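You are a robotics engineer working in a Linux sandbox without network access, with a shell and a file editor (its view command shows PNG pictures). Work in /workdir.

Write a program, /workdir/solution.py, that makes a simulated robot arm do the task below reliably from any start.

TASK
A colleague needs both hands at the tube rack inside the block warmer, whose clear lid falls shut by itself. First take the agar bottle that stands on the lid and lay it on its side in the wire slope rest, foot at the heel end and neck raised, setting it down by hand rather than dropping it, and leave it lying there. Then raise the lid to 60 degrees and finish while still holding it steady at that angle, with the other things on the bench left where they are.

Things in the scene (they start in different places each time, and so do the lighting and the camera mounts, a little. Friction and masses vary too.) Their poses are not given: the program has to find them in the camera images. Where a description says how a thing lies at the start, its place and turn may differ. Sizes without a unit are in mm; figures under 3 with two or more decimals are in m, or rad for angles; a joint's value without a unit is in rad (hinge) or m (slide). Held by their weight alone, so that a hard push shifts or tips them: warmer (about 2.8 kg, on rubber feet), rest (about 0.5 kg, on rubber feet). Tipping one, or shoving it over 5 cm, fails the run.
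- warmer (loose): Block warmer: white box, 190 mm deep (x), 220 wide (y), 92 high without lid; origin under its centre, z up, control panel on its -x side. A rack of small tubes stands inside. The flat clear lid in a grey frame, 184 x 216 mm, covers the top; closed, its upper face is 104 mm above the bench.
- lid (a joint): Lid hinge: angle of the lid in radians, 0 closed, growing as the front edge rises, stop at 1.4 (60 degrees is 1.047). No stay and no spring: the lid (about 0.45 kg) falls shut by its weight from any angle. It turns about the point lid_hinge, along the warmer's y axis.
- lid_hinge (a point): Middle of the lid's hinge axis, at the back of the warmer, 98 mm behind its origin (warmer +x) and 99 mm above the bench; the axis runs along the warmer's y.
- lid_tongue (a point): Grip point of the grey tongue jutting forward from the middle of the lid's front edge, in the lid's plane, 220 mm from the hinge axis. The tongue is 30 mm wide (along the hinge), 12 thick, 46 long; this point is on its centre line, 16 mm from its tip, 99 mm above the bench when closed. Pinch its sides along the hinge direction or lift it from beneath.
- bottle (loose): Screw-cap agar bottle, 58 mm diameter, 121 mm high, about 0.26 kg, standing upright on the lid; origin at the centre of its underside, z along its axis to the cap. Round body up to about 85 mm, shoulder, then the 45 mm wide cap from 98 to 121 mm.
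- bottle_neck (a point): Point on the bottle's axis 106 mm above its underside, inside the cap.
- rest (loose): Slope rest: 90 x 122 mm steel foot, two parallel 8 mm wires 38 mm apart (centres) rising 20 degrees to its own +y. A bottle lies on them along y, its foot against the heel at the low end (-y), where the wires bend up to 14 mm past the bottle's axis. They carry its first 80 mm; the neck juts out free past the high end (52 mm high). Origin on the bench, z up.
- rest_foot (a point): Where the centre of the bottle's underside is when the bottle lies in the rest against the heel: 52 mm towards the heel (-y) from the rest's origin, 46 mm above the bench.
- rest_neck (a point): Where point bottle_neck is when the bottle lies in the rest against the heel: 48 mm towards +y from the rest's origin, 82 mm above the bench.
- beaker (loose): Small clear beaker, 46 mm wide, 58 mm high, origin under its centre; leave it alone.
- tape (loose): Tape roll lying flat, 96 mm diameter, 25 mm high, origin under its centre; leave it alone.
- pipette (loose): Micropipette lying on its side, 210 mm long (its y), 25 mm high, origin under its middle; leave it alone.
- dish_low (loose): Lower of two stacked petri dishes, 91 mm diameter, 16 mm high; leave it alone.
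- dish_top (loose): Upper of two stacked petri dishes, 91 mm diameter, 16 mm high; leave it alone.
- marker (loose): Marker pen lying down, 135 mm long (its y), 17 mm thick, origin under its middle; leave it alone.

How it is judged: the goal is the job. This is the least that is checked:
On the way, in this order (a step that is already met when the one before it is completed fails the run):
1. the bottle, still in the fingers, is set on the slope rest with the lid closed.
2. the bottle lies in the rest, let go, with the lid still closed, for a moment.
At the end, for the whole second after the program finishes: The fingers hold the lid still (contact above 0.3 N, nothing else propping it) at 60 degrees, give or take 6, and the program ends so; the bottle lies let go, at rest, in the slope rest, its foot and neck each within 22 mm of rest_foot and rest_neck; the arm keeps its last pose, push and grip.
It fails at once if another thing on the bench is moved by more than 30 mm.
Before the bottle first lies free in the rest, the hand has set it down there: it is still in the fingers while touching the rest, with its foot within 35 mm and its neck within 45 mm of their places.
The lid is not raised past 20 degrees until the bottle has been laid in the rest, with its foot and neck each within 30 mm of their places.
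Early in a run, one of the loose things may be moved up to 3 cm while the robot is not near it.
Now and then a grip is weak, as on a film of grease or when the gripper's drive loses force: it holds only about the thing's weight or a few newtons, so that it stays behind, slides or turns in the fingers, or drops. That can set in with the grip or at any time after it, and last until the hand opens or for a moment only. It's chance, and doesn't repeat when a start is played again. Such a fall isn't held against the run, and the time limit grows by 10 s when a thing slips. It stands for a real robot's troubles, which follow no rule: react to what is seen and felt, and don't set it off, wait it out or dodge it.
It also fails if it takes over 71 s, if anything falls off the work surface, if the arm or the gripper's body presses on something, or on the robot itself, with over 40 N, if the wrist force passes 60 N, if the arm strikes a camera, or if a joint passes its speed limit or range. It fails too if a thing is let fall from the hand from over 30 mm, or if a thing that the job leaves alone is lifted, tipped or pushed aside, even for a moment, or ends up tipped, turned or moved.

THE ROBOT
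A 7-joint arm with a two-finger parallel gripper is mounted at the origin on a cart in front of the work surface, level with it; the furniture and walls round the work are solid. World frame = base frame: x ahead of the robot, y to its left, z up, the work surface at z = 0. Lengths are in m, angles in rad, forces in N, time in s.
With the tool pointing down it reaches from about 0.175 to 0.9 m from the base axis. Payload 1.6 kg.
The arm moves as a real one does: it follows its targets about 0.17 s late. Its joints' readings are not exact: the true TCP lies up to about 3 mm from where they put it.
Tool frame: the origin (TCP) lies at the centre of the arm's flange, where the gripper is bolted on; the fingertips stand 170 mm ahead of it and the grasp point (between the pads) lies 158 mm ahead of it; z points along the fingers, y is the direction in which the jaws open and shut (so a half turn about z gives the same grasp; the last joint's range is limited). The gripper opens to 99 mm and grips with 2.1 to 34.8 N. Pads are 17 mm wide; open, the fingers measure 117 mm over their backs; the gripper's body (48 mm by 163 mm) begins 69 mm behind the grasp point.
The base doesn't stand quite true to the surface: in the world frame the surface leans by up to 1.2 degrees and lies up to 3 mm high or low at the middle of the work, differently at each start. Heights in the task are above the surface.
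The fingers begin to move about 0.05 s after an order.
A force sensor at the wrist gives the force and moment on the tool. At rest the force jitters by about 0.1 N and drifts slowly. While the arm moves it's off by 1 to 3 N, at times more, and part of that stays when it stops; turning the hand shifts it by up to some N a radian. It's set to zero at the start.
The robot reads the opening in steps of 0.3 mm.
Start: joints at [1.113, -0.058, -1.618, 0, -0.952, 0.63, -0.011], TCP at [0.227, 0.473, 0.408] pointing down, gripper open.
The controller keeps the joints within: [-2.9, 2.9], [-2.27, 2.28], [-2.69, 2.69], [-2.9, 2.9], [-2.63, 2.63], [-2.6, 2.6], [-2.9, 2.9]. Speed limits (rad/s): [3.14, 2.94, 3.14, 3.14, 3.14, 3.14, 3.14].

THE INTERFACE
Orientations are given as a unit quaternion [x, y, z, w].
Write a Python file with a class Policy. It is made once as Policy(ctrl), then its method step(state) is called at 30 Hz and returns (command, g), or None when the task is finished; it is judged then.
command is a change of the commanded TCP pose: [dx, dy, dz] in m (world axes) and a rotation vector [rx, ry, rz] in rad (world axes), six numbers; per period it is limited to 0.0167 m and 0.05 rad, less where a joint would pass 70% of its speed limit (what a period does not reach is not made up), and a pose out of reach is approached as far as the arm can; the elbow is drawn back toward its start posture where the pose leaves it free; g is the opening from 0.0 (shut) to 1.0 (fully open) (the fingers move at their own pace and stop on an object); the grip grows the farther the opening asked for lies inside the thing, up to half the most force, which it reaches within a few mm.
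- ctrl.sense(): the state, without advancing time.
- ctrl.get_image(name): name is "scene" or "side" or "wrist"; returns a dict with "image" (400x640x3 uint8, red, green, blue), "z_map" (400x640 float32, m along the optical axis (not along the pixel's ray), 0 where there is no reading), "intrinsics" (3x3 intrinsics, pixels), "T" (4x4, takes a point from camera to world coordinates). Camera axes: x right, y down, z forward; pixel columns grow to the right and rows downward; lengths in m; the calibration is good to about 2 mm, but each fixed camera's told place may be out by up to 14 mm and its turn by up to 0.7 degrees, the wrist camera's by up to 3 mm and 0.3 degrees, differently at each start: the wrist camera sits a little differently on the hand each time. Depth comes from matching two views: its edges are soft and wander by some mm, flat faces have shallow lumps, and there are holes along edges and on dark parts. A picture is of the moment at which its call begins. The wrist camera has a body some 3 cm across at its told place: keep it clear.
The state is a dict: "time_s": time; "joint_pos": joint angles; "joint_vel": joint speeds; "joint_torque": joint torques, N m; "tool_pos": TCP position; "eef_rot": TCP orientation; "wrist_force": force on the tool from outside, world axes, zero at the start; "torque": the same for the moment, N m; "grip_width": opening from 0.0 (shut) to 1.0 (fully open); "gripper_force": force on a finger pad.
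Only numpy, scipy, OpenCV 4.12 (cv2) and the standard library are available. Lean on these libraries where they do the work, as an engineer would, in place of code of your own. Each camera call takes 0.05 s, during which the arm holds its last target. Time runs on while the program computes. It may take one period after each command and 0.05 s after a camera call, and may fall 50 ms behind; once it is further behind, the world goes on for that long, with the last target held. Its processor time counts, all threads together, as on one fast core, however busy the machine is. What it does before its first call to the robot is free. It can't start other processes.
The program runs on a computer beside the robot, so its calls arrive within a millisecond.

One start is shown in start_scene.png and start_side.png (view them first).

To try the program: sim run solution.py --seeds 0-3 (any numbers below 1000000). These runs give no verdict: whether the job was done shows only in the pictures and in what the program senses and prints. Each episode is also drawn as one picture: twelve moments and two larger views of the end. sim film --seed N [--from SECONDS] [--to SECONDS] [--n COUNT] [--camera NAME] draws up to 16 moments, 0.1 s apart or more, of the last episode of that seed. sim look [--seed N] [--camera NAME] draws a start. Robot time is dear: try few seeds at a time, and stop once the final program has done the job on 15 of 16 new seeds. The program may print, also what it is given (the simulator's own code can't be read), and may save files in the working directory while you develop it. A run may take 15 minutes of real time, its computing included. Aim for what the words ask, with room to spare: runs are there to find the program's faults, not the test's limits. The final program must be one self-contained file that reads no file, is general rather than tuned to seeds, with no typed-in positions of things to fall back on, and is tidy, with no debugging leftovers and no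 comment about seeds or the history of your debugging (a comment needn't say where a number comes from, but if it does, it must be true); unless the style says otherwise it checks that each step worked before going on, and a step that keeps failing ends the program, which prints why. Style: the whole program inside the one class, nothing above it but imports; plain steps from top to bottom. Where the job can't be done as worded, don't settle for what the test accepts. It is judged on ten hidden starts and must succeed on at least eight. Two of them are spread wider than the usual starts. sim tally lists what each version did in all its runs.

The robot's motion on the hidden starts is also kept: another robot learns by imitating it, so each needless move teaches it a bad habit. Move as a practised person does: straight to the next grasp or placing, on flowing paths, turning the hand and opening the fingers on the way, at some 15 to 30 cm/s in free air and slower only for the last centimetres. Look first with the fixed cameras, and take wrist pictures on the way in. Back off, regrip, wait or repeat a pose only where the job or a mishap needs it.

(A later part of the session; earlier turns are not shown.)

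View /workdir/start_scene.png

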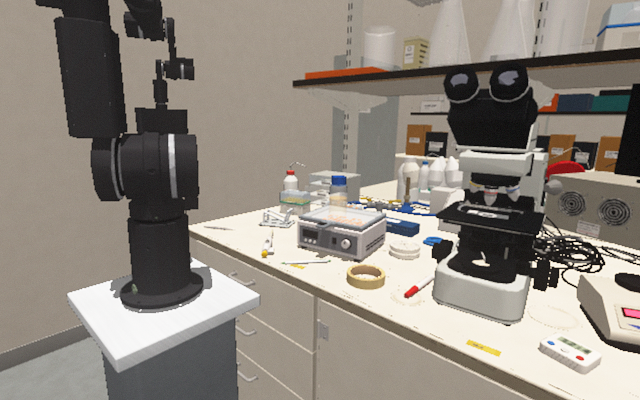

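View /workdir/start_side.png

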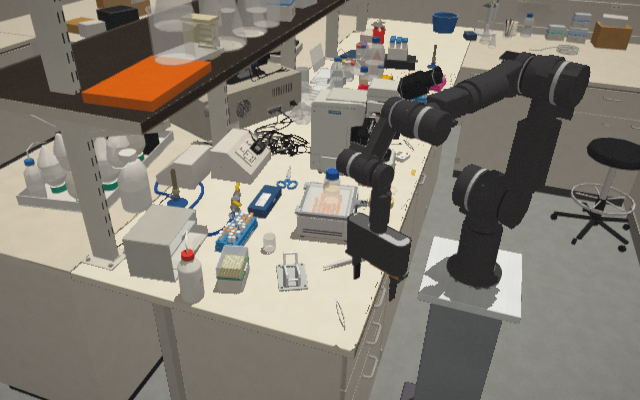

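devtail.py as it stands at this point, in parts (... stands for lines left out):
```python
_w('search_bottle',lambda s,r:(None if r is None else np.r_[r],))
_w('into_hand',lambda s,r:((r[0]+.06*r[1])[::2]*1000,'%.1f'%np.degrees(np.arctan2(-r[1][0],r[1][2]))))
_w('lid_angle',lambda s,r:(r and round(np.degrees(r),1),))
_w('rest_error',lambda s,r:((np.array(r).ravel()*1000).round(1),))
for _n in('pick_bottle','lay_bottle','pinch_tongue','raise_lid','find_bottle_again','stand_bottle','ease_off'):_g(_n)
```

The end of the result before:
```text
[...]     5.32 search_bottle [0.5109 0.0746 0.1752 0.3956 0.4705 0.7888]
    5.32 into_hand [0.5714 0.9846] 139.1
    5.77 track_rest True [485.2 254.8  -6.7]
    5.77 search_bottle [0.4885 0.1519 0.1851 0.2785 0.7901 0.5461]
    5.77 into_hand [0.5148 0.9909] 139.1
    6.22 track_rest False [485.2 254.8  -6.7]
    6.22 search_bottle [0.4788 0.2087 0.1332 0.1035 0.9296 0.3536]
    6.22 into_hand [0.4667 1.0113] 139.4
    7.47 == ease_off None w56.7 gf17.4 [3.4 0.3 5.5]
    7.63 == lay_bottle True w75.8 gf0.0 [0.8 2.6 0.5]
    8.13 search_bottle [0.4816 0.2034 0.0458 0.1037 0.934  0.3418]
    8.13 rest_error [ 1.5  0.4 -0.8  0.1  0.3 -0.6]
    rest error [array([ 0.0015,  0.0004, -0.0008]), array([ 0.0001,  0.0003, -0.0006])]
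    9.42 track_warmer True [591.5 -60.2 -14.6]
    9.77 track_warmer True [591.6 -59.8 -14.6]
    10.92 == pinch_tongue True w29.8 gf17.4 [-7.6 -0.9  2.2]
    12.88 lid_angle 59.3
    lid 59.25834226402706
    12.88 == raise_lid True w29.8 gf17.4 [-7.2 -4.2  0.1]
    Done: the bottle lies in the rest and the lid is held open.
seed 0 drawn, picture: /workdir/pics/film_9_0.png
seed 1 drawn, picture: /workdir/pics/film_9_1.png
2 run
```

View /workdir/pics/film_9_0.png

```bash
cd /workdir; cat > pl.py <<'E'
from u import *
import sys
log,ims=pickle.load(open(f'd/run_{sys.argv[1]}.pkl','rb'))
t=np.array([l[0]['time_s'] for l in log]);G=lambda k:np.array([l[0][k] for l in log])
H=np.array([l[3] for l in log]);Cm=np.array([l[1] for l in log])
rows=[('force',G('wrist_force'),12),('torque',G('torque'),1.5),('w,gf',np.c_[G('grip_width')*99,G('gripper_force')*5]-50,55),('speed,z',np.c_[np.linalg.norm(np.gradient(H[:,:3],t,axis=0),axis=1),H[:,2],Cm[:,2]]-.17,.2),('q',G('joint_pos')[:,[2,3,6]],3)]
W=1800;out=[]
for n,Y,s in rows:
    a=np.full((220,W,3),255,np.uint8)
    for k in range(int(t[-1])+1):x=int(k/t[-1]*W);cv2.line(a,(x,0),(x,220),(220,)*3);cv2.putText(a,str(k),(x,215),0,.4,(0,0,0))
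    cv2.line(a,(0,110),(W,110),(200,)*3);cv2.line(a,(0,0),(W,0),(0,)*3);cv2.putText(a,f'{n} +-{s}',(5,15),0,.5,(0,0,0))
    for j in range(Y.shape[1]):cv2.polylines(a,[np.c_[t/t[-1]*W,110-Y[:,j]/s*110].astype(np.int32)],False,[(0,0,255),(0,160,0),(255,0,0)][j])
    out.append(a)
cv2.imwrite('a.png',np.vstack(out))
T=[]
for n,f,st,*_ in ims:
    im=f['image'][...,::-1].copy();cv2.putText(im,'%s %.2f'%(n,st['time_s']),(5,20),0,.7,(0,0,255),2);T.append(cv2.resize(im,(480,300)))
while len(T)%4:T.append(T[0]*0)
cv2.imwrite('b.png',np.vstack([np.hstack(T[i:i+4]) for i in range(0,len(T),4)]))
E
python3 pl.py c153
```

View /workdir/a.png

View /workdir/b.png

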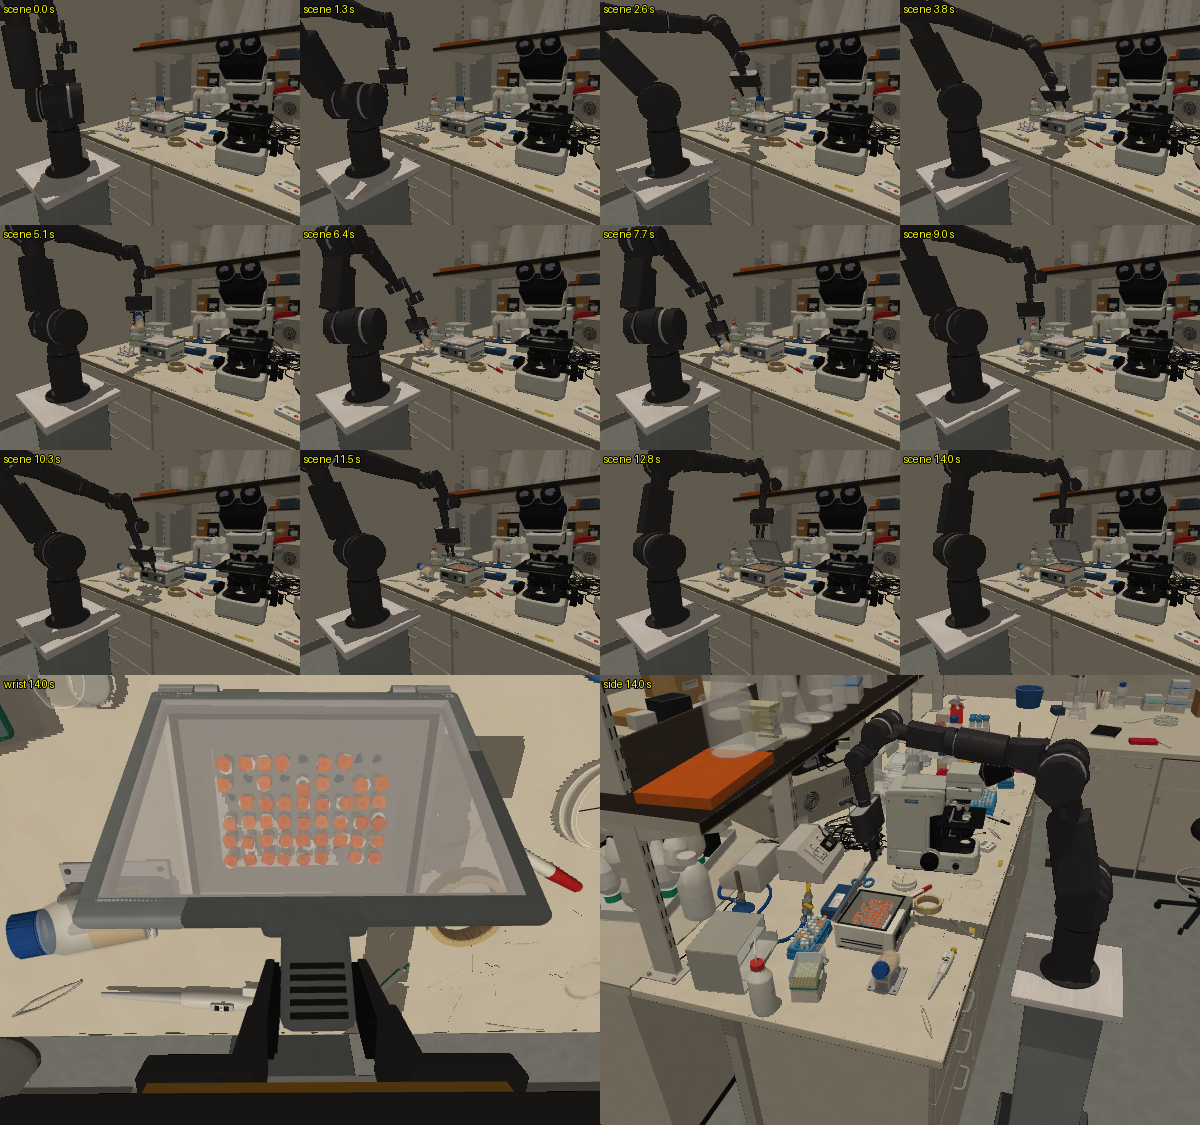

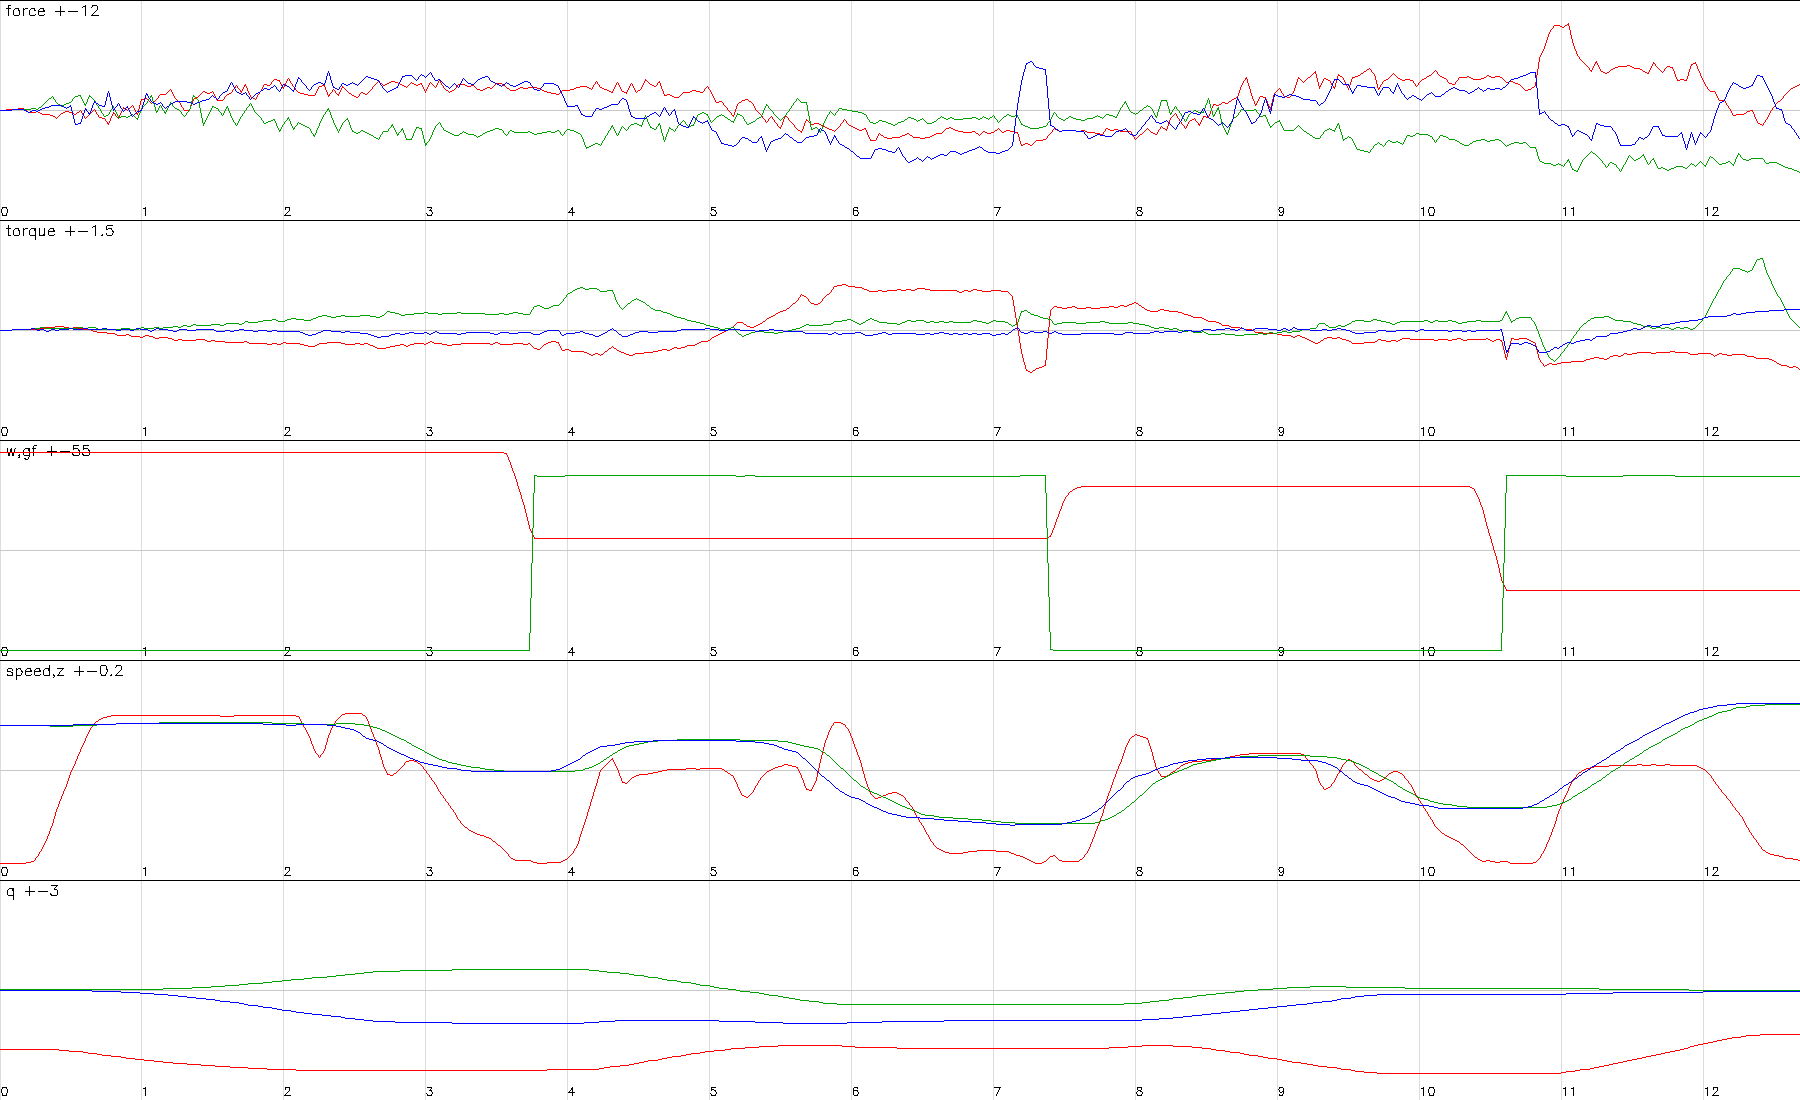

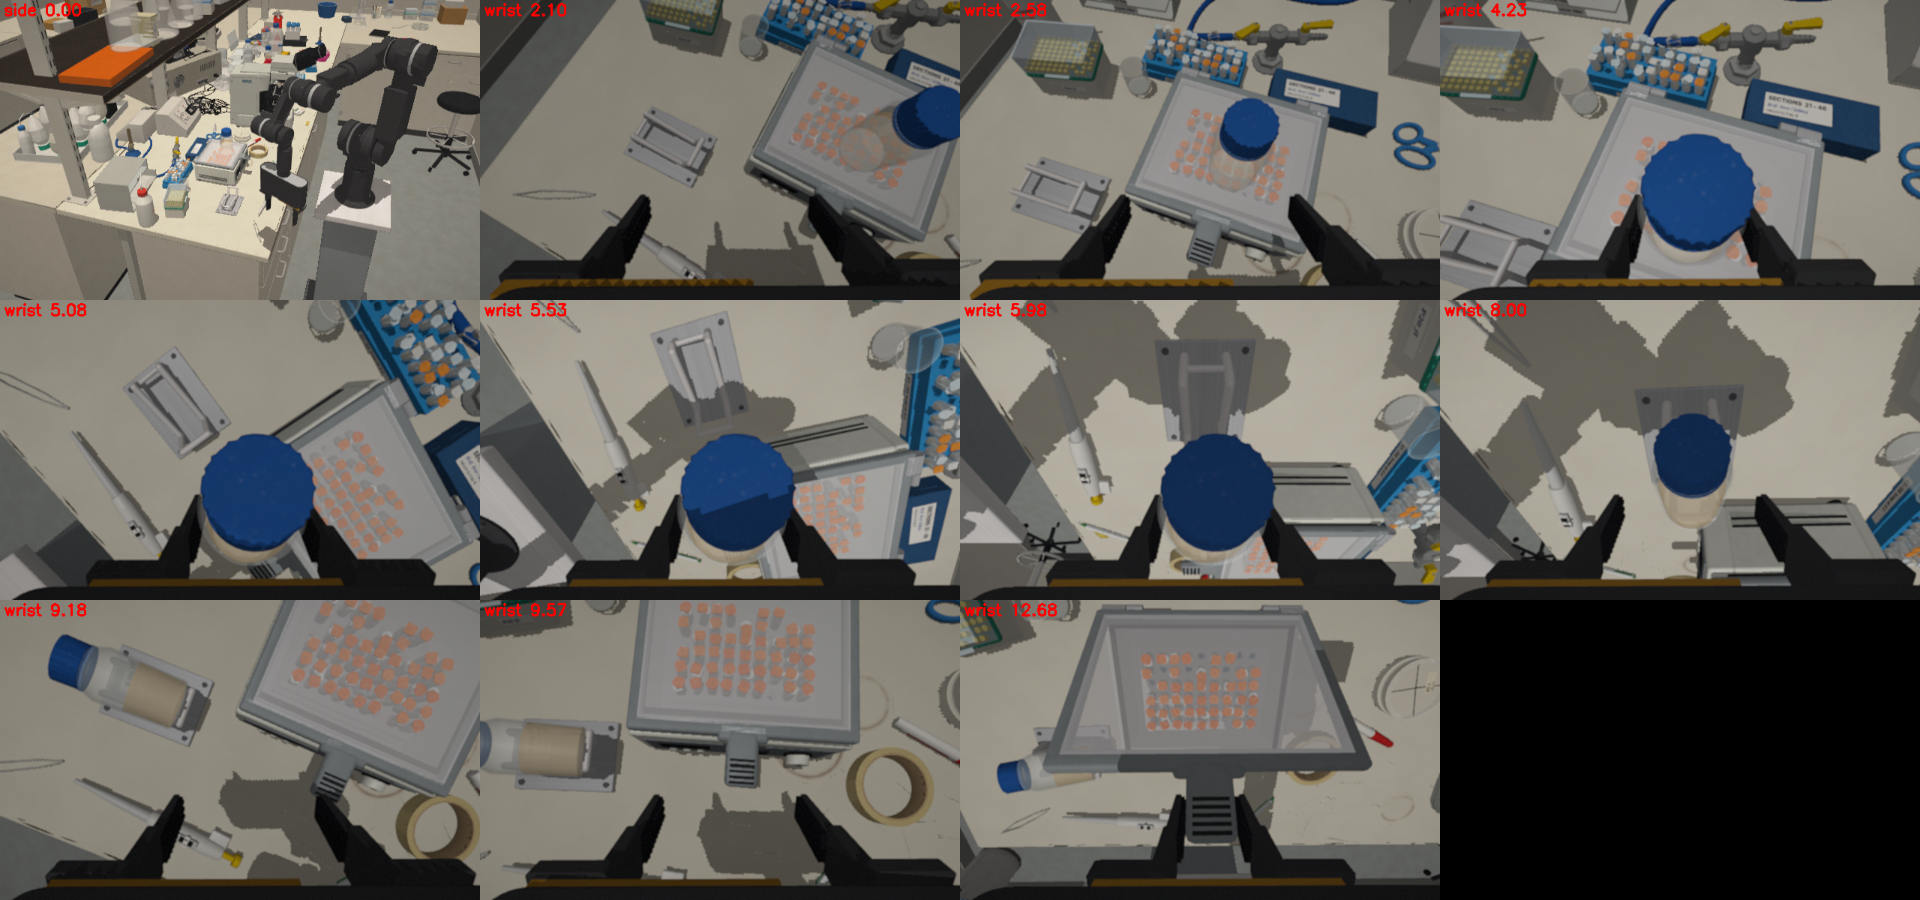

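```bash
cd /workdir; python3 - <<'E'
s=open('solution.py').read()
a=s.index("    # ------------------------------------------------------------------ the job")
b=s.index("    # ------------------------------------------------------------------ seeing")
new='''    # ------------------------------------------------------------------ the job

    def run(self):
        self.survey()

        for _ in range(self.TRIES):
            if (yield from self.pick_bottle()) and (yield from self.lay_bottle()):
                break
            yield from self.find_bottle_again()
        else:
            raise self.Abort("the bottle could not be laid in the rest")

        for _ in range(self.TRIES):
            if (yield from self.pinch_tongue()) and (yield from self.raise_lid()):
                break
            yield from self.release(self.TONGUE_WIDTH + 0.04)
        else:
            raise self.Abort("the lid could not be held at 60 degrees")
        print("Done: the bottle lies in the rest and the lid is held open.")

    def survey(self):
        """Finds the warmer, the rest and the bottle with the fixed cameras."""
        for camera in ("side", "scene", "side", "wrist"):
            view = self.look(camera)
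            if self.warmer is None:
                self.warmer = self.search_warmer(view)
            if self.rest is None:
                self.rest = self.search_rest(view, 0.45)
            if self.bottle is None and self.warmer is not None:
                self.bottle = self.search_bottle(view, self.at(self.warmer, [0, 0, 0.21]), 0.16)
            missing = [name for name in ("warmer", "rest", "bottle") if getattr(self, name) is None]
            if not missing:
                return
        raise self.Abort("not found: " + ", ".join(missing))

    def pick_bottle(self):
        """Reaches for the bottle, refining its place on the way in, and grips its body."""
        start = self.pose.copy()
        style = self.choose_grip()
        near = self.pose_gap(start, self.grip_pose(*style)) < 0.07
        seen = near

        def path():
            grip = self.grip_pose(*style)
            if near:
                return [start, grip]
            way_in = self.backed(grip, 0.14)
            way_in[2] = max(way_in[2], 0.26)
            return [start, way_in, self.backed(grip, 0.04), grip]

        def refine():
            nonlocal seen
            view = self.look("wrist")
            self.track_warmer(view)
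            self.track_rest(view)
            found = self.search_bottle(view, self.cap(self.bottle), 0.08)
            if found is not None:
                self.bottle, seen = found, True

        self.opening = 1.0 if self.clutter is None else 0.82
        yield from self.move(path, cues=[] if near else [(0.21, refine), (0.09, refine)], slow_end=0.01,
                             until=lambda: not seen and self.to_go < 0.08)
        if not seen:
            return False
        if not (yield from self.close_on(self.BOTTLE_WIDTH)):
            yield from self.release(self.JAW_SPAN)
            return False
        self.held = self.into_hand(self.bottle)
        return True

    def lay_bottle(self):
        """Carries the bottle to the rest, sets it down, lets go and checks how it lies."""
        origin, heading, first_hold = self.bottle, self.pose[3], self.held

        def slipping():
            if not self.gripping(self.BOTTLE_WIDTH):
                return True
            slide = np.linalg.norm(self.held[0] - first_hold[0])
            just_lifted = np.linalg.norm(self.bottle[0] - origin[0]) < 0.05
            return (slide > 0.005 and just_lifted) or not self.PITCHES[0] < self.seat_pose()[4] < self.PITCHES[1]

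        for _ in range(2):
            touched = yield from self.set_down(self.seat_pose, slipping)
            if self.empty_handed():
                return False
            self.track_held(self.look("wrist"))
            if touched and self.rest_error() < 0.015:
                break
            if slipping():
                return (yield from self.put_back(origin, heading))
        else:
            return (yield from self.put_back(origin, heading))

        yield from self.release(self.BOTTLE_WIDTH + 0.024)
        start = self.pose.copy()
        yield from self.move(lambda: [start, self.backed(start, 0.2)], until=lambda: self.to_go < 0.135)
        for camera in ("wrist", "side"):
            found = self.search_bottle(self.look(camera), self.cap(self.bottle), 0.06)
            if found is not None:
                self.bottle = found
                return self.rest_error() < 0.015
        return False

    def set_down(self, target, slipping):
        """Carries the held bottle to the hand pose target() and lowers it until it is borne; True if so."""
        start = self.pose.copy()
        short = np.linalg.norm((target() - start)[:2]) < 0.03
        forces = []

        def path():
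            seat = target()
            end = self.raised(seat, -0.012)
            if short:
                return [start, np.r_[seat[:2], max(start[2], seat[2]) + 0.015, seat[3:]], end]
            clear = max(start[2] + 0.05, self.LID_TOP + 0.05 + np.linalg.norm(self.held[0]))
            lift, over = self.raised(start, clear - start[2]), np.r_[seat[:2], clear, seat[3:]]
            return [start, self.raised(lift, -0.05), lift, (lift + over) / 2, over,
                    self.raised(over, -0.1 if clear - seat[2] > 0.12 else -0.04), end]

        def watch():
            view = self.look("wrist")
            self.track_rest(view)
            self.track_held(view)

        def push():
            return forces[-1] - np.median(forces[-10:-3]) if len(forces) > 7 else 0.0

        def touching():
            forces.append(self.state["wrist_force"][2])
            return self.to_go < 0.08 and push() > (3.5 if self.to_go < 0.022 else 8.0)

        cues = [] if short else [(-0.05, watch), (0.29, watch), (0.18, watch), (0.08, watch)]
        yield from self.move(path, cues, slow=0.025, slow_end=0.02, until=lambda: touching() or slipping())
        touched = push() > 3.5
        if touched:
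            yield self.send((self.pose + self.hand_pose()) / 2)
        yield from self.wait(0.1 if touched else 0.25)
        return touched

    def put_back(self, origin, heading):
        """Returns a bottle that has slipped in the fingers to where it was taken from, and lets go."""
        def target():
            pose = self.placing_pose(*origin, heading)
            return np.r_[pose[:4], np.clip(pose[4], np.radians(42), self.PITCHES[1])]

        for _ in range(self.TRIES):
            borne = self.lowest(self.bottle) < self.lowest(origin) + 0.004 \\
                and np.linalg.norm(self.bottle[0] - origin[0]) < 0.03
            if borne or (yield from self.set_down(target, self.empty_handed)) or self.empty_handed():
                yield from self.release(self.JAW_SPAN)
                return False
            self.track_held(self.look("wrist"))
        raise self.Abort("the bottle slipped in the fingers and could not be put back")

    def find_bottle_again(self):
        """Looks for the bottle, first from where the hand is, then from above, until it is seen lying still."""
        self.opening = 1.0
        yield from self.wait(0.2)
        self.pose = self.hand_pose()
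        if (yield from self.watch_bottle(("wrist",), self.pose[:3], 0.1)):
            return
        above = np.r_[self.pose[:2], 0.3, np.arctan2(self.pose[1], self.pose[0]), np.radians(75)]
        for lookout in (above, self.home):
            start = self.pose.copy()
            yield from self.move(lambda: [start, np.r_[start[:2], lookout[2], start[3:]], lookout])
            yield from self.wait(0.15)
            if (yield from self.watch_bottle(("wrist", "side", "scene"), np.array([0.5, 0.15, 0.1]), 0.6)):
                return
        raise self.Abort("the bottle is lost from sight")

    def watch_bottle(self, cameras, around, reach):
        """Watches the bottle with the first camera that shows it; True once it has stopped moving."""
        for camera in cameras:
            before = None
            for _ in range(20):
                view = self.look(camera)
                found = self.search_bottle(view, around, reach)
                if found is None:
                    break
                if before is not None and np.linalg.norm(self.cap(found) - self.cap(before)) < 0.003:
                    self.bottle = found
                    self.clutter = self.clutter_near_bottle(view)
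                    return True
                before = found
                yield from self.wait(0.25)
        return False

    def pinch_tongue(self):
        """Goes to the lid's tongue, refining its place on the way in, and pinches its sides."""
        start = self.pose.copy()
        near = self.pose_gap(start, self.lid_pose(0.0)) < 0.1
        seen = False

        def path():
            grip = self.lid_pose(0.0)
            if near:
                return [start, self.backed(grip, 0.03), grip]
            away = self.backed(start, 0.065 if start[2] < 0.2 else 0.0)
            return [start, away, self.backed(grip, 0.11), self.backed(grip, 0.03), grip]

        def refine():
            nonlocal seen
            seen |= self.track_warmer(self.look("wrist"))

        cues = [(1.0, refine)] if near else [(0.15, refine), (0.07, refine)]
        yield from self.move(path, cues, slow_end=0.008, until=lambda: not (seen or near) and self.to_go < 0.06)
        return (seen or near) and (yield from self.close_on(self.TONGUE_WIDTH))

    def raise_lid(self):
        """Swings the tongue up its arc and checks the lid's angle; a slipping lid is lowered again."""
        if (yield from self.swing_lid(0.0, self.LID_GOAL)):
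            yield from self.wait(0.3)
            angle = self.lid_angle(self.look("wrist"))
            if not self.gripping(self.TONGUE_WIDTH):
                return False
            if angle is None:
                raise self.Abort("the raised lid cannot be seen")
            if abs(angle - self.LID_GOAL) < np.radians(2.5) and self.firm():
                return True
            yield from self.swing_lid(self.LID_GOAL, np.clip(self.LID_GOAL - angle, 0.0, 0.1))
            yield from self.wait(0.15)
        return False

    def swing_lid(self, start, end):
        """Moves the pinched tongue between two lid angles; True if it is still held."""
        arc = [self.lid_pose(angle) for angle in np.linspace(start, end, 13)]
        yield from self.move(lambda: arc, fast=0.18, accel=0.4, until=lambda: not self.gripping(self.TONGUE_WIDTH))
        return self.gripping(self.TONGUE_WIDTH)

    # ------------------------------------------------------------------ poses

    def choose_grip(self):
        """(heading, pitch, height on the bottle, shallowness) of the handiest grip that has room."""
        foot, axis = self.bottle
        bearing = np.arctan2(foot[1], foot[0])
        if axis[2] > 0.8:
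            # The hand comes in tilted, so that it ends near upright once the bottle is tipped.
            heading = bearing + 0.2 * self.wrap(self.rest_heading() - bearing)
            pitch = np.radians(np.interp(np.hypot(*foot[:2]), [0.42, 0.48], [58, 50]))
            aims = [(heading + turn, pitch) for turn in np.radians([0, 25, -25, 50, -50, 80, -80])]
        else:
            turn, rise = self.wrap(np.arctan2(axis[1], axis[0]) - bearing), np.arcsin(axis[2])
            leans = np.radians([7, 22, -8, 35]) - rise / 2
            if abs(turn) < np.radians(150):
                aims = [(bearing + turn, np.pi / 2 + lean) for lean in leans]
            else:
                aims = [(bearing + self.wrap(turn + np.pi), np.pi / 2 - lean) for lean in leans]
        grips = [(*aim, height, shallow) for shallow in (0.0, 0.005)
                 for height in ((0.06, 0.072) if axis[2] > 0.8 else (0.05, 0.065, 0.035, 0.075)) for aim in aims]
        if self.clutter is None:
            return grips[0]
        return min(grips, key=lambda grip: self.in_the_way(self.grip_pose(*grip)) // 5)

    def in_the_way(self, pose):
        """How many points of clutter the fingers and the gripper's body would meet on the way to a pose."""
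        x, y, z = np.abs((self.clutter - pose[:3]) @ self.rotation(pose) - [0, 0, 1]).T
        ahead = 1 - z
        fingers = (x < 0.014) & (y < 0.054) & (ahead < 0.016)
        body = (x < 0.028) & (y < 0.086) & (ahead < -0.062)
        return np.sum(fingers | body)

    def grip_pose(self, heading, pitch, height, shallow):
        foot, axis = self.bottle
        if axis[2] <= 0.8:
            heading += self.wrap(2 * (np.arctan2(axis[1], axis[0]) - heading)) / 2
        return self.backed(np.r_[foot + height * axis, heading, pitch], shallow)

    def rest_heading(self):
        return np.arctan2(self.rest[1, 1], self.rest[0, 1])

    def rest_error(self):
        """How far the bottle's foot or neck is from its place in the rest."""
        foot, axis = self.bottle
        return max(np.linalg.norm(foot + height * axis - self.at(self.rest, self.REST_FOOT + height * self.REST_AXIS))
                   for height in (0.0, 0.106))

    def seat_pose(self):
        """The hand pose that puts the held bottle on the wires, just short of the heel."""
        neck_first = self.held[1][0] > 0.7
        return self.placing_pose(self.at(self.rest, self.REST_FOOT + 0.003 * self.REST_AXIS),
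                                 self.rest[:3, :3] @ self.REST_AXIS, self.rest_heading() + np.pi * neck_first)

    def placing_pose(self, foot, axis, heading):
        """The hand pose with this heading that gives the held bottle this foot and axis."""
        held_foot, held_axis = self.held
        bearing = np.arctan2(foot[1], foot[0])
        rise = np.arctan2(axis[2], axis[:2] @ [np.cos(heading), np.sin(heading)])
        pitch = np.pi / 2 + self.wrap(np.arctan2(-held_axis[0], held_axis[2]) - rise - np.pi / 2)
        aim = [bearing + self.wrap(heading - bearing), pitch]
        return np.r_[foot - self.rotation(aim) @ held_foot, aim]

    def lid_pose(self, angle):
        """The hand pose that holds the tongue at this lid angle; the tongue pivots a little in the pads."""
        tongue = self.HINGE + self.TONGUE_REACH * np.array([-np.cos(angle), 0, np.sin(angle)])
        heading = np.arctan2(self.warmer[1, 0], self.warmer[0, 0])
        pose = np.r_[self.at(self.warmer, tongue), heading, np.radians(65) + 0.6 * angle]
        return self.backed(pose, -0.002)

    def hand_pose(self):
        """The measured hand pose."""
        turn = Rotation.from_quat(self.state["eef_rot"]).as_matrix()
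        point = self.state["tool_pos"] + self.GRASP_DEPTH * turn[:, 2]
        bearing = np.arctan2(point[1], point[0])
        heading = bearing + self.wrap(np.arctan2(-turn[0, 1], turn[1, 1]) - bearing)
        return np.r_[point, heading, np.arctan2(-turn[2, 2], -turn[2, 0])]

    def into_hand(self, bottle):
        """The bottle in the hand's frame; the pads centre it between the jaws."""
        pose = self.hand_pose()
        turn = self.rotation(pose)
        foot, axis = turn.T @ (bottle[0] - pose[:3]) * [1, 0, 1], turn.T @ bottle[1] * [1, 0, 1]
        return foot, axis / np.linalg.norm(axis)

    def lowest(self, bottle):
        foot, axis = bottle
        return foot[2] - self.BOTTLE_WIDTH / 2 * np.hypot(*axis[:2])

    def pose_gap(self, one, other):
        return max(np.linalg.norm((one - other)[:3]), self.TURN_RADIUS * np.linalg.norm((one - other)[3:]))

    def backed(self, pose, distance):
        return pose - np.r_[distance * self.rotation(pose)[:, 2], 0, 0]

    @staticmethod
    def raised(pose, height):
        return pose + [0, 0, height, 0, 0]

    @staticmethod
    def rotation(pose):
        return Rotation.from_euler("ZY", [pose[-2], np.pi / 2 + pose[-1]]).as_matrix()

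    @staticmethod
    def wrap(angle):
        return (angle + np.pi) % (2 * np.pi) - np.pi

    @staticmethod
    def at(frame, points):
        return np.asarray(points) @ frame[:3, :3].T + frame[:3, 3]

    @staticmethod
    def cap(bottle):
        return bottle[0] + 0.11 * bottle[1]

    # ------------------------------------------------------------------ motion

    def send(self, pose):
        """The command that takes the hand from the commanded pose to this one."""
        old, new = self.rotation(self.pose), self.rotation(pose)
        shift = pose[:3] - self.pose[:3] - self.GRASP_DEPTH * (new - old)[:, 2]
        turn = Rotation.from_matrix(new @ old.T).as_rotvec()
        excess = max(np.linalg.norm(shift) / 0.016, np.linalg.norm(turn) / 0.048)
        if excess > 1:
            return self.send(self.pose + (pose - self.pose) * 0.98 / excess)
        self.speed = self.pose_gap(pose, self.pose) / self.DT
        self.pose = pose
        return np.r_[shift, turn], self.opening

    def wait(self, seconds):
        for _ in range(round(seconds / self.DT)):
            yield self.send(self.pose)

    def move(self, path, cues=(), until=None, fast=0.27, accel=0.7, slow=0.05, slow_end=0.0):
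        """Follows the spline over the corners path(), which may shift as things are seen better.

        Each cue (distance, action) is run once, that far before the end, or if negative, that far
        after the start. The last slow_end metres are taken slowly; until() may cut the move short.
        """
        corners = np.array(path())
        degree = min(2, len(corners) - 1)
        knots = np.r_[[0] * degree, np.linspace(0, 1, len(corners) - degree + 1), [1] * degree]
        grid = np.linspace(0, 1, 200)
        most = np.array([0.004, 0.004, 0.004, 0.012, 0.012])
        cues, u, speed = list(cues), 0.0, self.speed
        while True:
            wanted = np.array(path())
            corners += np.clip(0.3 * (wanted - corners), -most, most)
            behind = self.pose_gap(wanted[-1], corners[-1])
            spline = BSpline(knots, corners, degree)
            steps = np.diff(spline(grid), axis=0)
            lengths = np.maximum(np.linalg.norm(steps[:, :3], axis=1),
                                 self.TURN_RADIUS * np.linalg.norm(steps[:, 3:], axis=1))
            along = np.r_[0, np.cumsum(lengths + 1e-9)]
            done = np.interp(u, grid, along)
            self.to_go = along[-1] - done
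            if (self.to_go < 1e-4 and behind < 1e-3) or (until is not None and until()):
                return
            if np.linalg.norm(self.state["wrist_force"]) > self.BUMP_FORCE:
                raise self.Abort("the hand ran into something")
            # While the goal is still shifting, the hand hangs back from it.
            free = max(self.to_go - slow_end - 4 * behind, 0)
            speed = min(fast, speed + accel * self.DT, np.sqrt(accel * self.to_go) + 0.003,
                        np.sqrt(slow ** 2 + accel * free))
            u = np.interp(done + speed * self.DT, along, grid)
            yield self.send(spline(u))
            if cues and (self.to_go < cues[0][0] or 0 < -cues[0][0] < done):
                cues.pop(0)[1]()

    def width(self):
        return self.state["grip_width"] * self.JAW_SPAN

    def gripping(self, width):
        return abs(self.width() - width) < 0.006

    def firm(self):
        return self.state["gripper_force"] > 10.0

    def empty_handed(self):
        return self.width() < self.opening * self.JAW_SPAN + 0.003

    def close_on(self, width):
        """Shuts the fingers until they stop; True if they are in place and firm on something this wide."""
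        self.opening = (width - 0.025) / self.JAW_SPAN
        widths = []
        for _ in range(45):
            yield self.send(self.pose)
            widths.append(self.width())
            if len(widths) > 7 and widths[-3] - widths[-1] < 0.0004:
                break
        if self.pose_gap(self.pose, self.hand_pose()) > 0.008:
            self.pose = self.hand_pose()
            return False
        return self.gripping(width) and self.firm()

    def release(self, width):
        self.opening = width / self.JAW_SPAN
        for _ in range(45):
            yield self.send(self.pose)
            if self.width() > width - 0.012:
                return
        raise self.Abort("the fingers do not open")

'''
s=s[:a]+new+s[b:]
s=s.replace("""    FAST, SLOW, ACCEL = 0.27, 0.05, 0.7
""","""    PITCHES = np.radians([55, 133])  # the hand's range of pitch at the rest
""")
s=s.replace("BOTTLE_RADIUS, BOTTLE_HEIGHT = 0.029, 0.121","BOTTLE_WIDTH, BOTTLE_HEIGHT = 0.058, 0.121")
s=s.replace("    BOTTLE_GRIP = 0.060             # height of the grip above the foot\n","")
s=s.replace("    UP = np.array([0.0, 0.0, 1.0])\n","")
s=s.replace("    TONGUE_REACH = 0.220\n","    TONGUE_REACH, TONGUE_WIDTH = 0.220, 0.030\n")
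s=s.replace("""        self.pose = self.hand_pose()        # the commanded pose
        self.opening = 1.0
        self.speed = 0.0
""","""        self.home = self.hand_pose()
        self.pose, self.speed, self.opening = self.home, 0.0, 1.0       # as commanded
        self.to_go = 0.0                    # what is left of the current move
""")
s=s.replace("""        self.script = self.run()""","""        self.rest_seen_close = False
        self.clutter = None                 # points around a bottle that has to be gripped anew
        self.script = self.run()""")
s=s.replace("def search_rest(self, view):","def search_rest(self, view, least):")
s=s.replace("""np.radians(np.arange(-180, 180, 8)))
        return self.frame_in(view, place) if score > 0.45 else None""","""np.radians(np.arange(-180, 180, 8)))
        return self.frame_in(view, place) if score > least else None""")
s=s.replace("""        if score < 0.6:
            return False
""","""        if score < 0.7:
            found = None if self.rest_seen_close else self.search_rest(view, 0.8)
            if found is None:
                return False
            place = self.place_in(view, found)
""")
s=s.replace("""        self.rest = self.frame_in(view, place)
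""","""        self.rest, self.rest_seen_close = self.frame_in(view, place), True
""")
s=s.replace("np.mgrid[-20:91:10","np.mgrid[-40:91:10")
a=s.index("    def track_held")
s=s[:a]+'''    def track_held(self, view):
        """Measures how the bottle sits in the fingers, if its cap shows."""
        found = self.search_bottle(view, self.hand_pose()[:3], 0.12)
        if found is not None:
            self.bottle, self.held = found, self.into_hand(found)

    def clutter_near_bottle(self, view):
        """World points of whatever stands around the bottle."""
        points = view["points"][view["solid"]]
        points = self.at(view["bench"], points[(points[:, 2] > 0.008) & (points[:, 2] < 0.2)])
        points = self.thinned(points[np.linalg.norm(points - self.cap(self.bottle), axis=1) < 0.22], 5000)
        return points[self.bottle_distance(points, self.cap(self.bottle), self.bottle[1])[:, 0] > 0.006]
'''
s=s.replace("""        x, y, z = np.abs((self.clutter - pose[:3]) @ self.rotation(pose) - [0, 0, 1]).T
        ahead = 1 - z
        fingers = (x < 0.014) & (y < 0.054) & (ahead < 0.016)
        body = (x < 0.028) & (y < 0.086) & (ahead < -0.062)
""","""        x, y, z = ((self.clutter - pose[:3]) @ self.rotation(pose)).T
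        fingers = (np.abs(x) < 0.014) & (np.abs(y) < 0.054) & (z < 0.016)
        body = (np.abs(x) < 0.028) & (np.abs(y) < 0.086) & (z < -0.062)
""")
open('solution.py','w').write(s)
d=open('devtail.py').read()
d=d.replace("(np.array(r).ravel()*1000).round(1)","round(r*1000,1)").replace("'stand_bottle','ease_off'","'put_back','set_down','watch_bottle'")
d+="_w('choose_grip',lambda s,r:(np.array(r),))\n"
open('devtail.py','w').write(d)
E
cat solution.py devtail.py > dev.py; sim run dev.py --seeds 2-9 > o.txt; grep -v "search_bottle\|track_warmer True\|track_rest True" o.txt
```

```text
seed 2: ran (14.29 s, 0.09 s of it while the program computed)
  peaks (forces smoothed over 0.04 s; joint_speed as a share of its limit): {'wrist_N': 9.98, 'joint_speed': 0.45}
  printed:
    id 8d65
    0.00 survey [570. -12. -25.] [476. 294.   4.] [0.6119 0.0148 0.0997]
    0.00 choose_grip [0.3475 0.8727 0.06   0.    ]
    3.71 into_hand [0.2919 0.6912] 140.0
    3.71 == pick_bottle True w56.7 gf17.4 [-1.5 -0.6 -0.9]
    4.11 track_rest False [468.9 290.1   7.5]
    4.11 into_hand [0.2212 0.7394] 139.8
    4.99 into_hand [0.0021 0.8173] 139.9
    5.44 into_hand [-0.0631  0.8768] 140.0
    5.86 into_hand [-0.1741  0.9537] 140.2
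    7.04 == set_down True w56.7 gf17.4 [-1.5 -0.9  9.2]
    7.04 into_hand [0.0484 0.7406] 140.1
    7.04 rest_error 1.7
    7.69 rest_error 2.0
    7.69 == lay_bottle True w81.9 gf0.0 [-0.   0.4 -1. ]
    10.81 == pinch_tongue True w29.8 gf17.4 [-3.9  0.5  1.4]
    12.94 lid_angle 59.3
    12.94 == raise_lid True w29.8 gf17.3 [-6.3  0.7  4.2]
    Done: the bottle lies in the rest and the lid is held open.
seed 3: ran (17.62 s, 0.09 s of it while the program computed)
  peaks (forces smoothed over 0.04 s; joint_speed as a share of its limit): {'wrist_N': 8.76, 'joint_speed': 0.32}
  printed:
    id 0c69
    0.00 survey [554. -60.  -5.] [540. 326. -12.] [ 0.5564 -0.0928  0.1022]
    0.00 choose_grip [0.1401 0.8727 0.06   0.    ]
    2.79 track_warmer False [553.8 -66.3  -9.4]
    2.79 track_rest False [553.5 324.4  -7.8]
    3.88 into_hand [0.7294 0.971 ] 141.0
    3.88 == pick_bottle True w56.7 gf17.4 [-0.3 -1.1 -0.6]
    4.28 track_rest False [553.5 324.4  -7.8]
    4.28 into_hand [7.0369 7.8015] 141.3
    4.59 == set_down False w56.2 gf17.4 [ 0.3 -0.6 -1.8]
    4.59 into_hand [7.1571 7.7114] 141.0
    5.81 == set_down True w56.2 gf17.4 [-2.4 -0.1  7.3]
    6.04 == put_back False w92.2 gf0.0 [-0.2 -1.1  0.7]
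    6.04 == lay_bottle False w92.2 gf0.0 [-0.2 -1.1  0.7]
    6.56 == watch_bottle True w98.9 gf0.0 [ 0.  -0.9  0.6]
    6.56 == find_bottle_again None w98.9 gf0.0 [ 0.  -0.9  0.6]
    6.56 choose_grip [0.161  0.8727 0.06   0.    ]
    7.11 into_hand [-1.197  -0.4755] 140.9
    7.11 == pick_bottle True w56.2 gf17.4 [-0.5 -1.1  1. ]
    7.51 track_rest False [553.5 324.4  -7.8]
    7.51 into_hand [-1.4114 -0.3079] 141.3
    8.46 into_hand [-1.4551 -0.2125] 141.2
    8.94 into_hand [-1.6132 -0.1682] 141.4
    9.36 into_hand [-1.524  -0.2503] 141.2
    10.54 == set_down True w56.2 gf17.4 [ 0.9 -1.8  7.5]
    10.54 into_hand [-1.3151 -0.5065] 141.1
    10.54 rest_error 2.2
    11.19 rest_error 2.4
    11.19 == lay_bottle True w81.9 gf0.0 [-0.1  0.7 -1.4]
    14.14 == pinch_tongue True w29.8 gf17.4 [-1.5 -2.   1.1]
    16.27 lid_angle 59.7
    16.27 == raise_lid True w29.8 gf17.4 [ 0.  -5.7 -5.2]
    Done: the bottle lies in the rest and the lid is held open.
seed 4: ran (13.29 s, 0.09 s of it while the program computed)
  peaks (forces smoothed over 0.04 s; joint_speed as a share of its limit): {'wrist_N': 9.7, 'joint_speed': 0.41}
  printed:
    id 99ff
    0.00 survey [574. -20.   5.] [552. 170. -28.] [0.6014 0.0126 0.1012]
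    0.00 choose_grip [0.2332 0.8727 0.06   0.    ]
    2.56 track_warmer False [573.8 -30.7   1. ]
    2.56 track_rest False [547.5 179.4 -29.4]
    3.64 into_hand [0.7591 0.9716] 139.0
    3.64 == pick_bottle True w56.4 gf17.4 [-0.5  2.1 -2.5]
    4.04 track_rest False [547.5 179.4 -29.4]
    4.04 into_hand [0.279 0.894] 139.0
    4.62 into_hand [0.2239 0.9539] 139.0
    5.11 into_hand [0.1784 0.9559] 139.0
    5.53 track_rest False [564.2 170.3 -29.7]
    5.53 into_hand [0.1885 0.9896] 138.9
    6.71 == set_down True w56.4 gf17.3 [ 0.7 -1.3 10.5]
    6.71 into_hand [0.2898 0.8862] 138.8
    6.71 rest_error 2.4
    7.36 rest_error 2.1
    7.36 == lay_bottle True w81.9 gf0.0 [0.7 0.3 0.5]
    9.81 == pinch_tongue True w29.8 gf17.4 [-1.6  0.2  0. ]
    11.94 lid_angle 59.4
    11.94 == raise_lid True w29.8 gf17.4 [ 0.  -4.1 -3. ]
    Done: the bottle lies in the rest and the lid is held open.
seed 5: ran (15.39 s, 0.09 s of it while the program computed)
  peaks (forces smoothed over 0.04 s; joint_speed as a share of its limit): {'wrist_N': 12.42, 'joint_speed': 0.3}
  printed:
    id 2235
    0.00 survey [ 566. -112.   10.] [512. 354. -12.] [ 0.5867 -0.1318  0.1006]
    0.00 choose_grip [0.0955 0.8727 0.06   0.    ]
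    2.99 track_warmer False [ 554.9 -135.3    1.4]
    2.99 track_rest False [507.  354.8  -9.5]
    4.08 into_hand [0.7299 0.9699] 139.6
    4.08 == pick_bottle True w56.2 gf17.4 [-1.3 -0.6 -0.8]
    4.47 track_rest False [507.  354.8  -9.5]
    4.47 into_hand [0.3726 1.2982] 139.6
    5.76 into_hand [0.4228 1.2789] 139.7
    6.24 into_hand [0.3965 1.3606] 139.9
    6.66 into_hand [-0.1497  1.5561] 141.6
    7.88 == set_down True w56.2 gf17.3 [-0.8 -0.2  7.3]
    7.88 into_hand [-0.3414  1.6159] 141.1
    7.88 rest_error 2.4
    8.53 rest_error 2.6
    8.53 == lay_bottle True w81.9 gf0.0 [-0.6  1.4 -2.8]
    11.91 == pinch_tongue True w29.8 gf17.4 [-1.9 -1.3  1.4]
    14.04 lid_angle 59.7
    14.04 == raise_lid True w29.8 gf17.4 [  7.1  -1.5 -12.1]
    Done: the bottle lies in the rest and the lid is held open.
seed 6: ran (22.02 s, 0.42 s of it while the program computed)
  peaks (forces smoothed over 0.04 s; joint_speed as a share of its limit): {'wrist_N': 16.64, 'joint_speed': 0.44}
  printed:
    id e867
    0.00 survey [582. -12.  -5.] [560. 290.  28.] [ 0.6027 -0.0418  0.0993]
    0.00 choose_grip [0.3565 0.8727 0.06   0.    ]
    2.77 track_warmer False [576.7 -31.7  -9.2]
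    3.85 into_hand [0.7572 0.9235] 139.4
    3.85 == pick_bottle True w56.7 gf17.4 [ 0.8 -1.3  0.8]
    4.25 track_rest False [545.6 296.7  30.6]
    4.25 into_hand [0.448  0.5357] 139.1
    5.37 into_hand [0.3013 0.6449] 139.4
    5.82 into_hand [0.3114 0.6064] 139.2
    6.23 track_rest False [571.  295.5  30.9]
    6.23 into_hand [0.207  0.6347] 139.3
    7.42 == set_down True w56.7 gf17.4 [-3.2 -3.4  5.5]
    7.42 into_hand [0.3173 0.5944] 139.3
    7.42 rest_error 2.0
    8.07 rest_error 103.1
    8.07 == lay_bottle False w81.9 gf0.0 [-2.5 -2.4 -3. ]
    8.37 == watch_bottle False w97.5 gf0.0 [-2.7 -1.2 -0.7]
    11.10 == watch_bottle True w98.9 gf0.0 [ 1.4 -0.8  0.9]
    11.10 == find_bottle_again None w98.9 gf0.0 [ 1.4 -0.8  0.9]
    11.10 choose_grip [2.1114 1.5135 0.05   0.    ]
    12.51 track_warmer False [576.7 -31.7  -9.2]
    12.51 track_rest False [571.  295.5  30.9]
    12.99 track_warmer False [576.7 -31.7  -9.2]
    12.99 track_rest False [571.  295.5  30.9]
    14.01 into_hand [-10.1873  -3.3451] 107.2
    14.01 == pick_bottle True w56.7 gf17.4 [-2.7 -1.4  5.2]
    14.71 == set_down True w56.7 gf17.4 [-3.9 -4.5 16.6]
    14.71 into_hand [-10.461  -3.826] 107.4
    14.71 rest_error 2.3
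    15.42 rest_error 0.8
    15.42 == lay_bottle True w81.9 gf0.0 [-2.6  0.6 -0.4]
    18.53 == pinch_tongue True w29.8 gf17.4 [ 0.4 -1.4  3. ]
    20.67 lid_angle 59.6
    20.67 == raise_lid True w29.8 gf17.4 [-1.9 -0.3  1.8]
    Done: the bottle lies in the rest and the lid is held open.
seed 7: ran (13.47 s, 0.11 s of it while the program computed)
  peaks (forces smoothed over 0.04 s; joint_speed as a share of its limit): {'wrist_N': 8.35, 'joint_speed': 0.31}
  printed:
    id 01d0
    0.00 survey [618.  88.   5.] [492. 370.  -4.] [0.6404 0.1445 0.1064]
    0.00 choose_grip [0.4778 0.8727 0.06   0.    ]
    3.42 into_hand [0.7375 0.8311] 140.7
    3.42 == pick_bottle True w56.4 gf17.4 [-1.2 -1.8  0.1]
    3.83 track_rest False [479.9 369.7   2.6]
    3.83 into_hand [-0.0445  1.1292] 140.8
    4.58 into_hand [-0.1481  1.2437] 140.9
    5.03 into_hand [-0.1108  1.1254] 140.9
    5.47 into_hand [-0.1023  1.2034] 140.7
    6.62 == set_down True w56.4 gf17.3 [ 2.6 -1.   6.5]
    6.62 into_hand [-0.0264  1.2065] 140.0
    6.62 rest_error 2.8
    7.28 rest_error 2.6
    7.28 == lay_bottle True w81.9 gf0.0 [ 0.3  1.2 -0.3]
    9.99 == pinch_tongue True w29.8 gf17.4 [-2.2 -4.3  2.1]
    12.12 lid_angle 59.4
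    12.12 == raise_lid True w29.8 gf17.4 [ 0.6 -9.  -3.3]
    Done: the bottle lies in the rest and the lid is held open.
seed 8: ran (13.91 s, 0.06 s of it while the program computed)
  peaks (forces smoothed over 0.04 s; joint_speed as a share of its limit): {'wrist_N': 8.52, 'joint_speed': 0.33}
  printed:
    id aef5
    0.00 survey [550.   0.  20.] [492. 230.  -4.] [ 0.5944 -0.0388  0.1027]
    0.00 choose_grip [0.2481 0.8727 0.06   0.    ]
    3.83 into_hand [0.8899 0.9589] 139.5
    3.83 == pick_bottle True w56.7 gf17.4 [-1.4  2.7 -3.7]
    4.22 track_rest False [513.  251.2  -4.1]
    4.22 into_hand [0.379 1.219] 139.7
    5.04 into_hand [0.2187 1.2343] 139.8
    5.49 into_hand [0.2222 1.3142] 140.0
    5.94 into_hand [0.2918 1.2781] 139.8
    7.09 == set_down True w56.7 gf17.4 [ 4.7 -1.3  6.7]
    7.09 into_hand [0.4789 1.0987] 139.5
    7.09 rest_error 2.9
    7.74 rest_error 2.6
    7.74 == lay_bottle True w81.9 gf0.0 [1.9 0.7 1.9]
    10.43 == pinch_tongue True w29.8 gf17.4 [-2.6 -0.  -1. ]
    12.56 lid_angle 59.4
    12.56 == raise_lid True w29.8 gf17.4 [ 1.4 -2.9 -4.5]
    Done: the bottle lies in the rest and the lid is held open.
seed 9: ran (14.03 s, 0.07 s of it while the program computed)
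  peaks (forces smoothed over 0.04 s; joint_speed as a share of its limit): {'wrist_N': 12.56, 'joint_speed': 0.35}
  printed:
    id e4f4
    0.00 survey [546.   4.  25.] [496. 350. -12.] [0.5649 0.0194 0.1052]
    0.00 choose_grip [0.2998 0.8727 0.06   0.    ]
    3.55 into_hand [0.5895 0.7566] 139.3
    3.55 == pick_bottle True w56.2 gf17.4 [-1.6 -1.9 -1.1]
    3.95 track_rest False [505.9 340.9 -15.2]
    3.95 into_hand [0.6392 0.9472] 138.9
    4.70 into_hand [0.5249 1.0261] 139.1
    5.15 into_hand [0.6361 0.9814] 138.9
    5.60 track_rest False [506.8 343.7 -15.5]
    5.60 into_hand [0.5455 1.0235] 139.1
    6.82 == set_down True w56.2 gf17.3 [-2.9  0.6 10. ]
    6.82 into_hand [0.5052 1.0369] 139.1
    6.82 rest_error 3.2
    7.47 rest_error 2.5
    7.47 == lay_bottle True w81.9 gf0.0 [-0.3  0.1 -0.8]
    10.55 == pinch_tongue True w29.8 gf17.4 [-5.  -1.9  2.8]
    12.68 lid_angle 59.7
    12.68 == raise_lid True w29.8 gf17.4 [  3.9  -2.4 -11.6]
    Done: the bottle lies in the rest and the lid is held open.
seed 2 drawn, picture: /workdir/pics/film_17_2.png
seed 3 drawn, picture: /workdir/pics/film_17_3.png
seed 4 drawn, picture: /workdir/pics/film_17_4.png
seed 5 drawn, picture: /workdir/pics/film_17_5.png
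seed 6 drawn, picture: /workdir/pics/film_17_6.png
seed 7 drawn, picture: /workdir/pics/film_17_7.png
seed 8 drawn, picture: /workdir/pics/film_17_8.png
seed 9 drawn, picture: /workdir/pics/film_17_9.png
8 run
```

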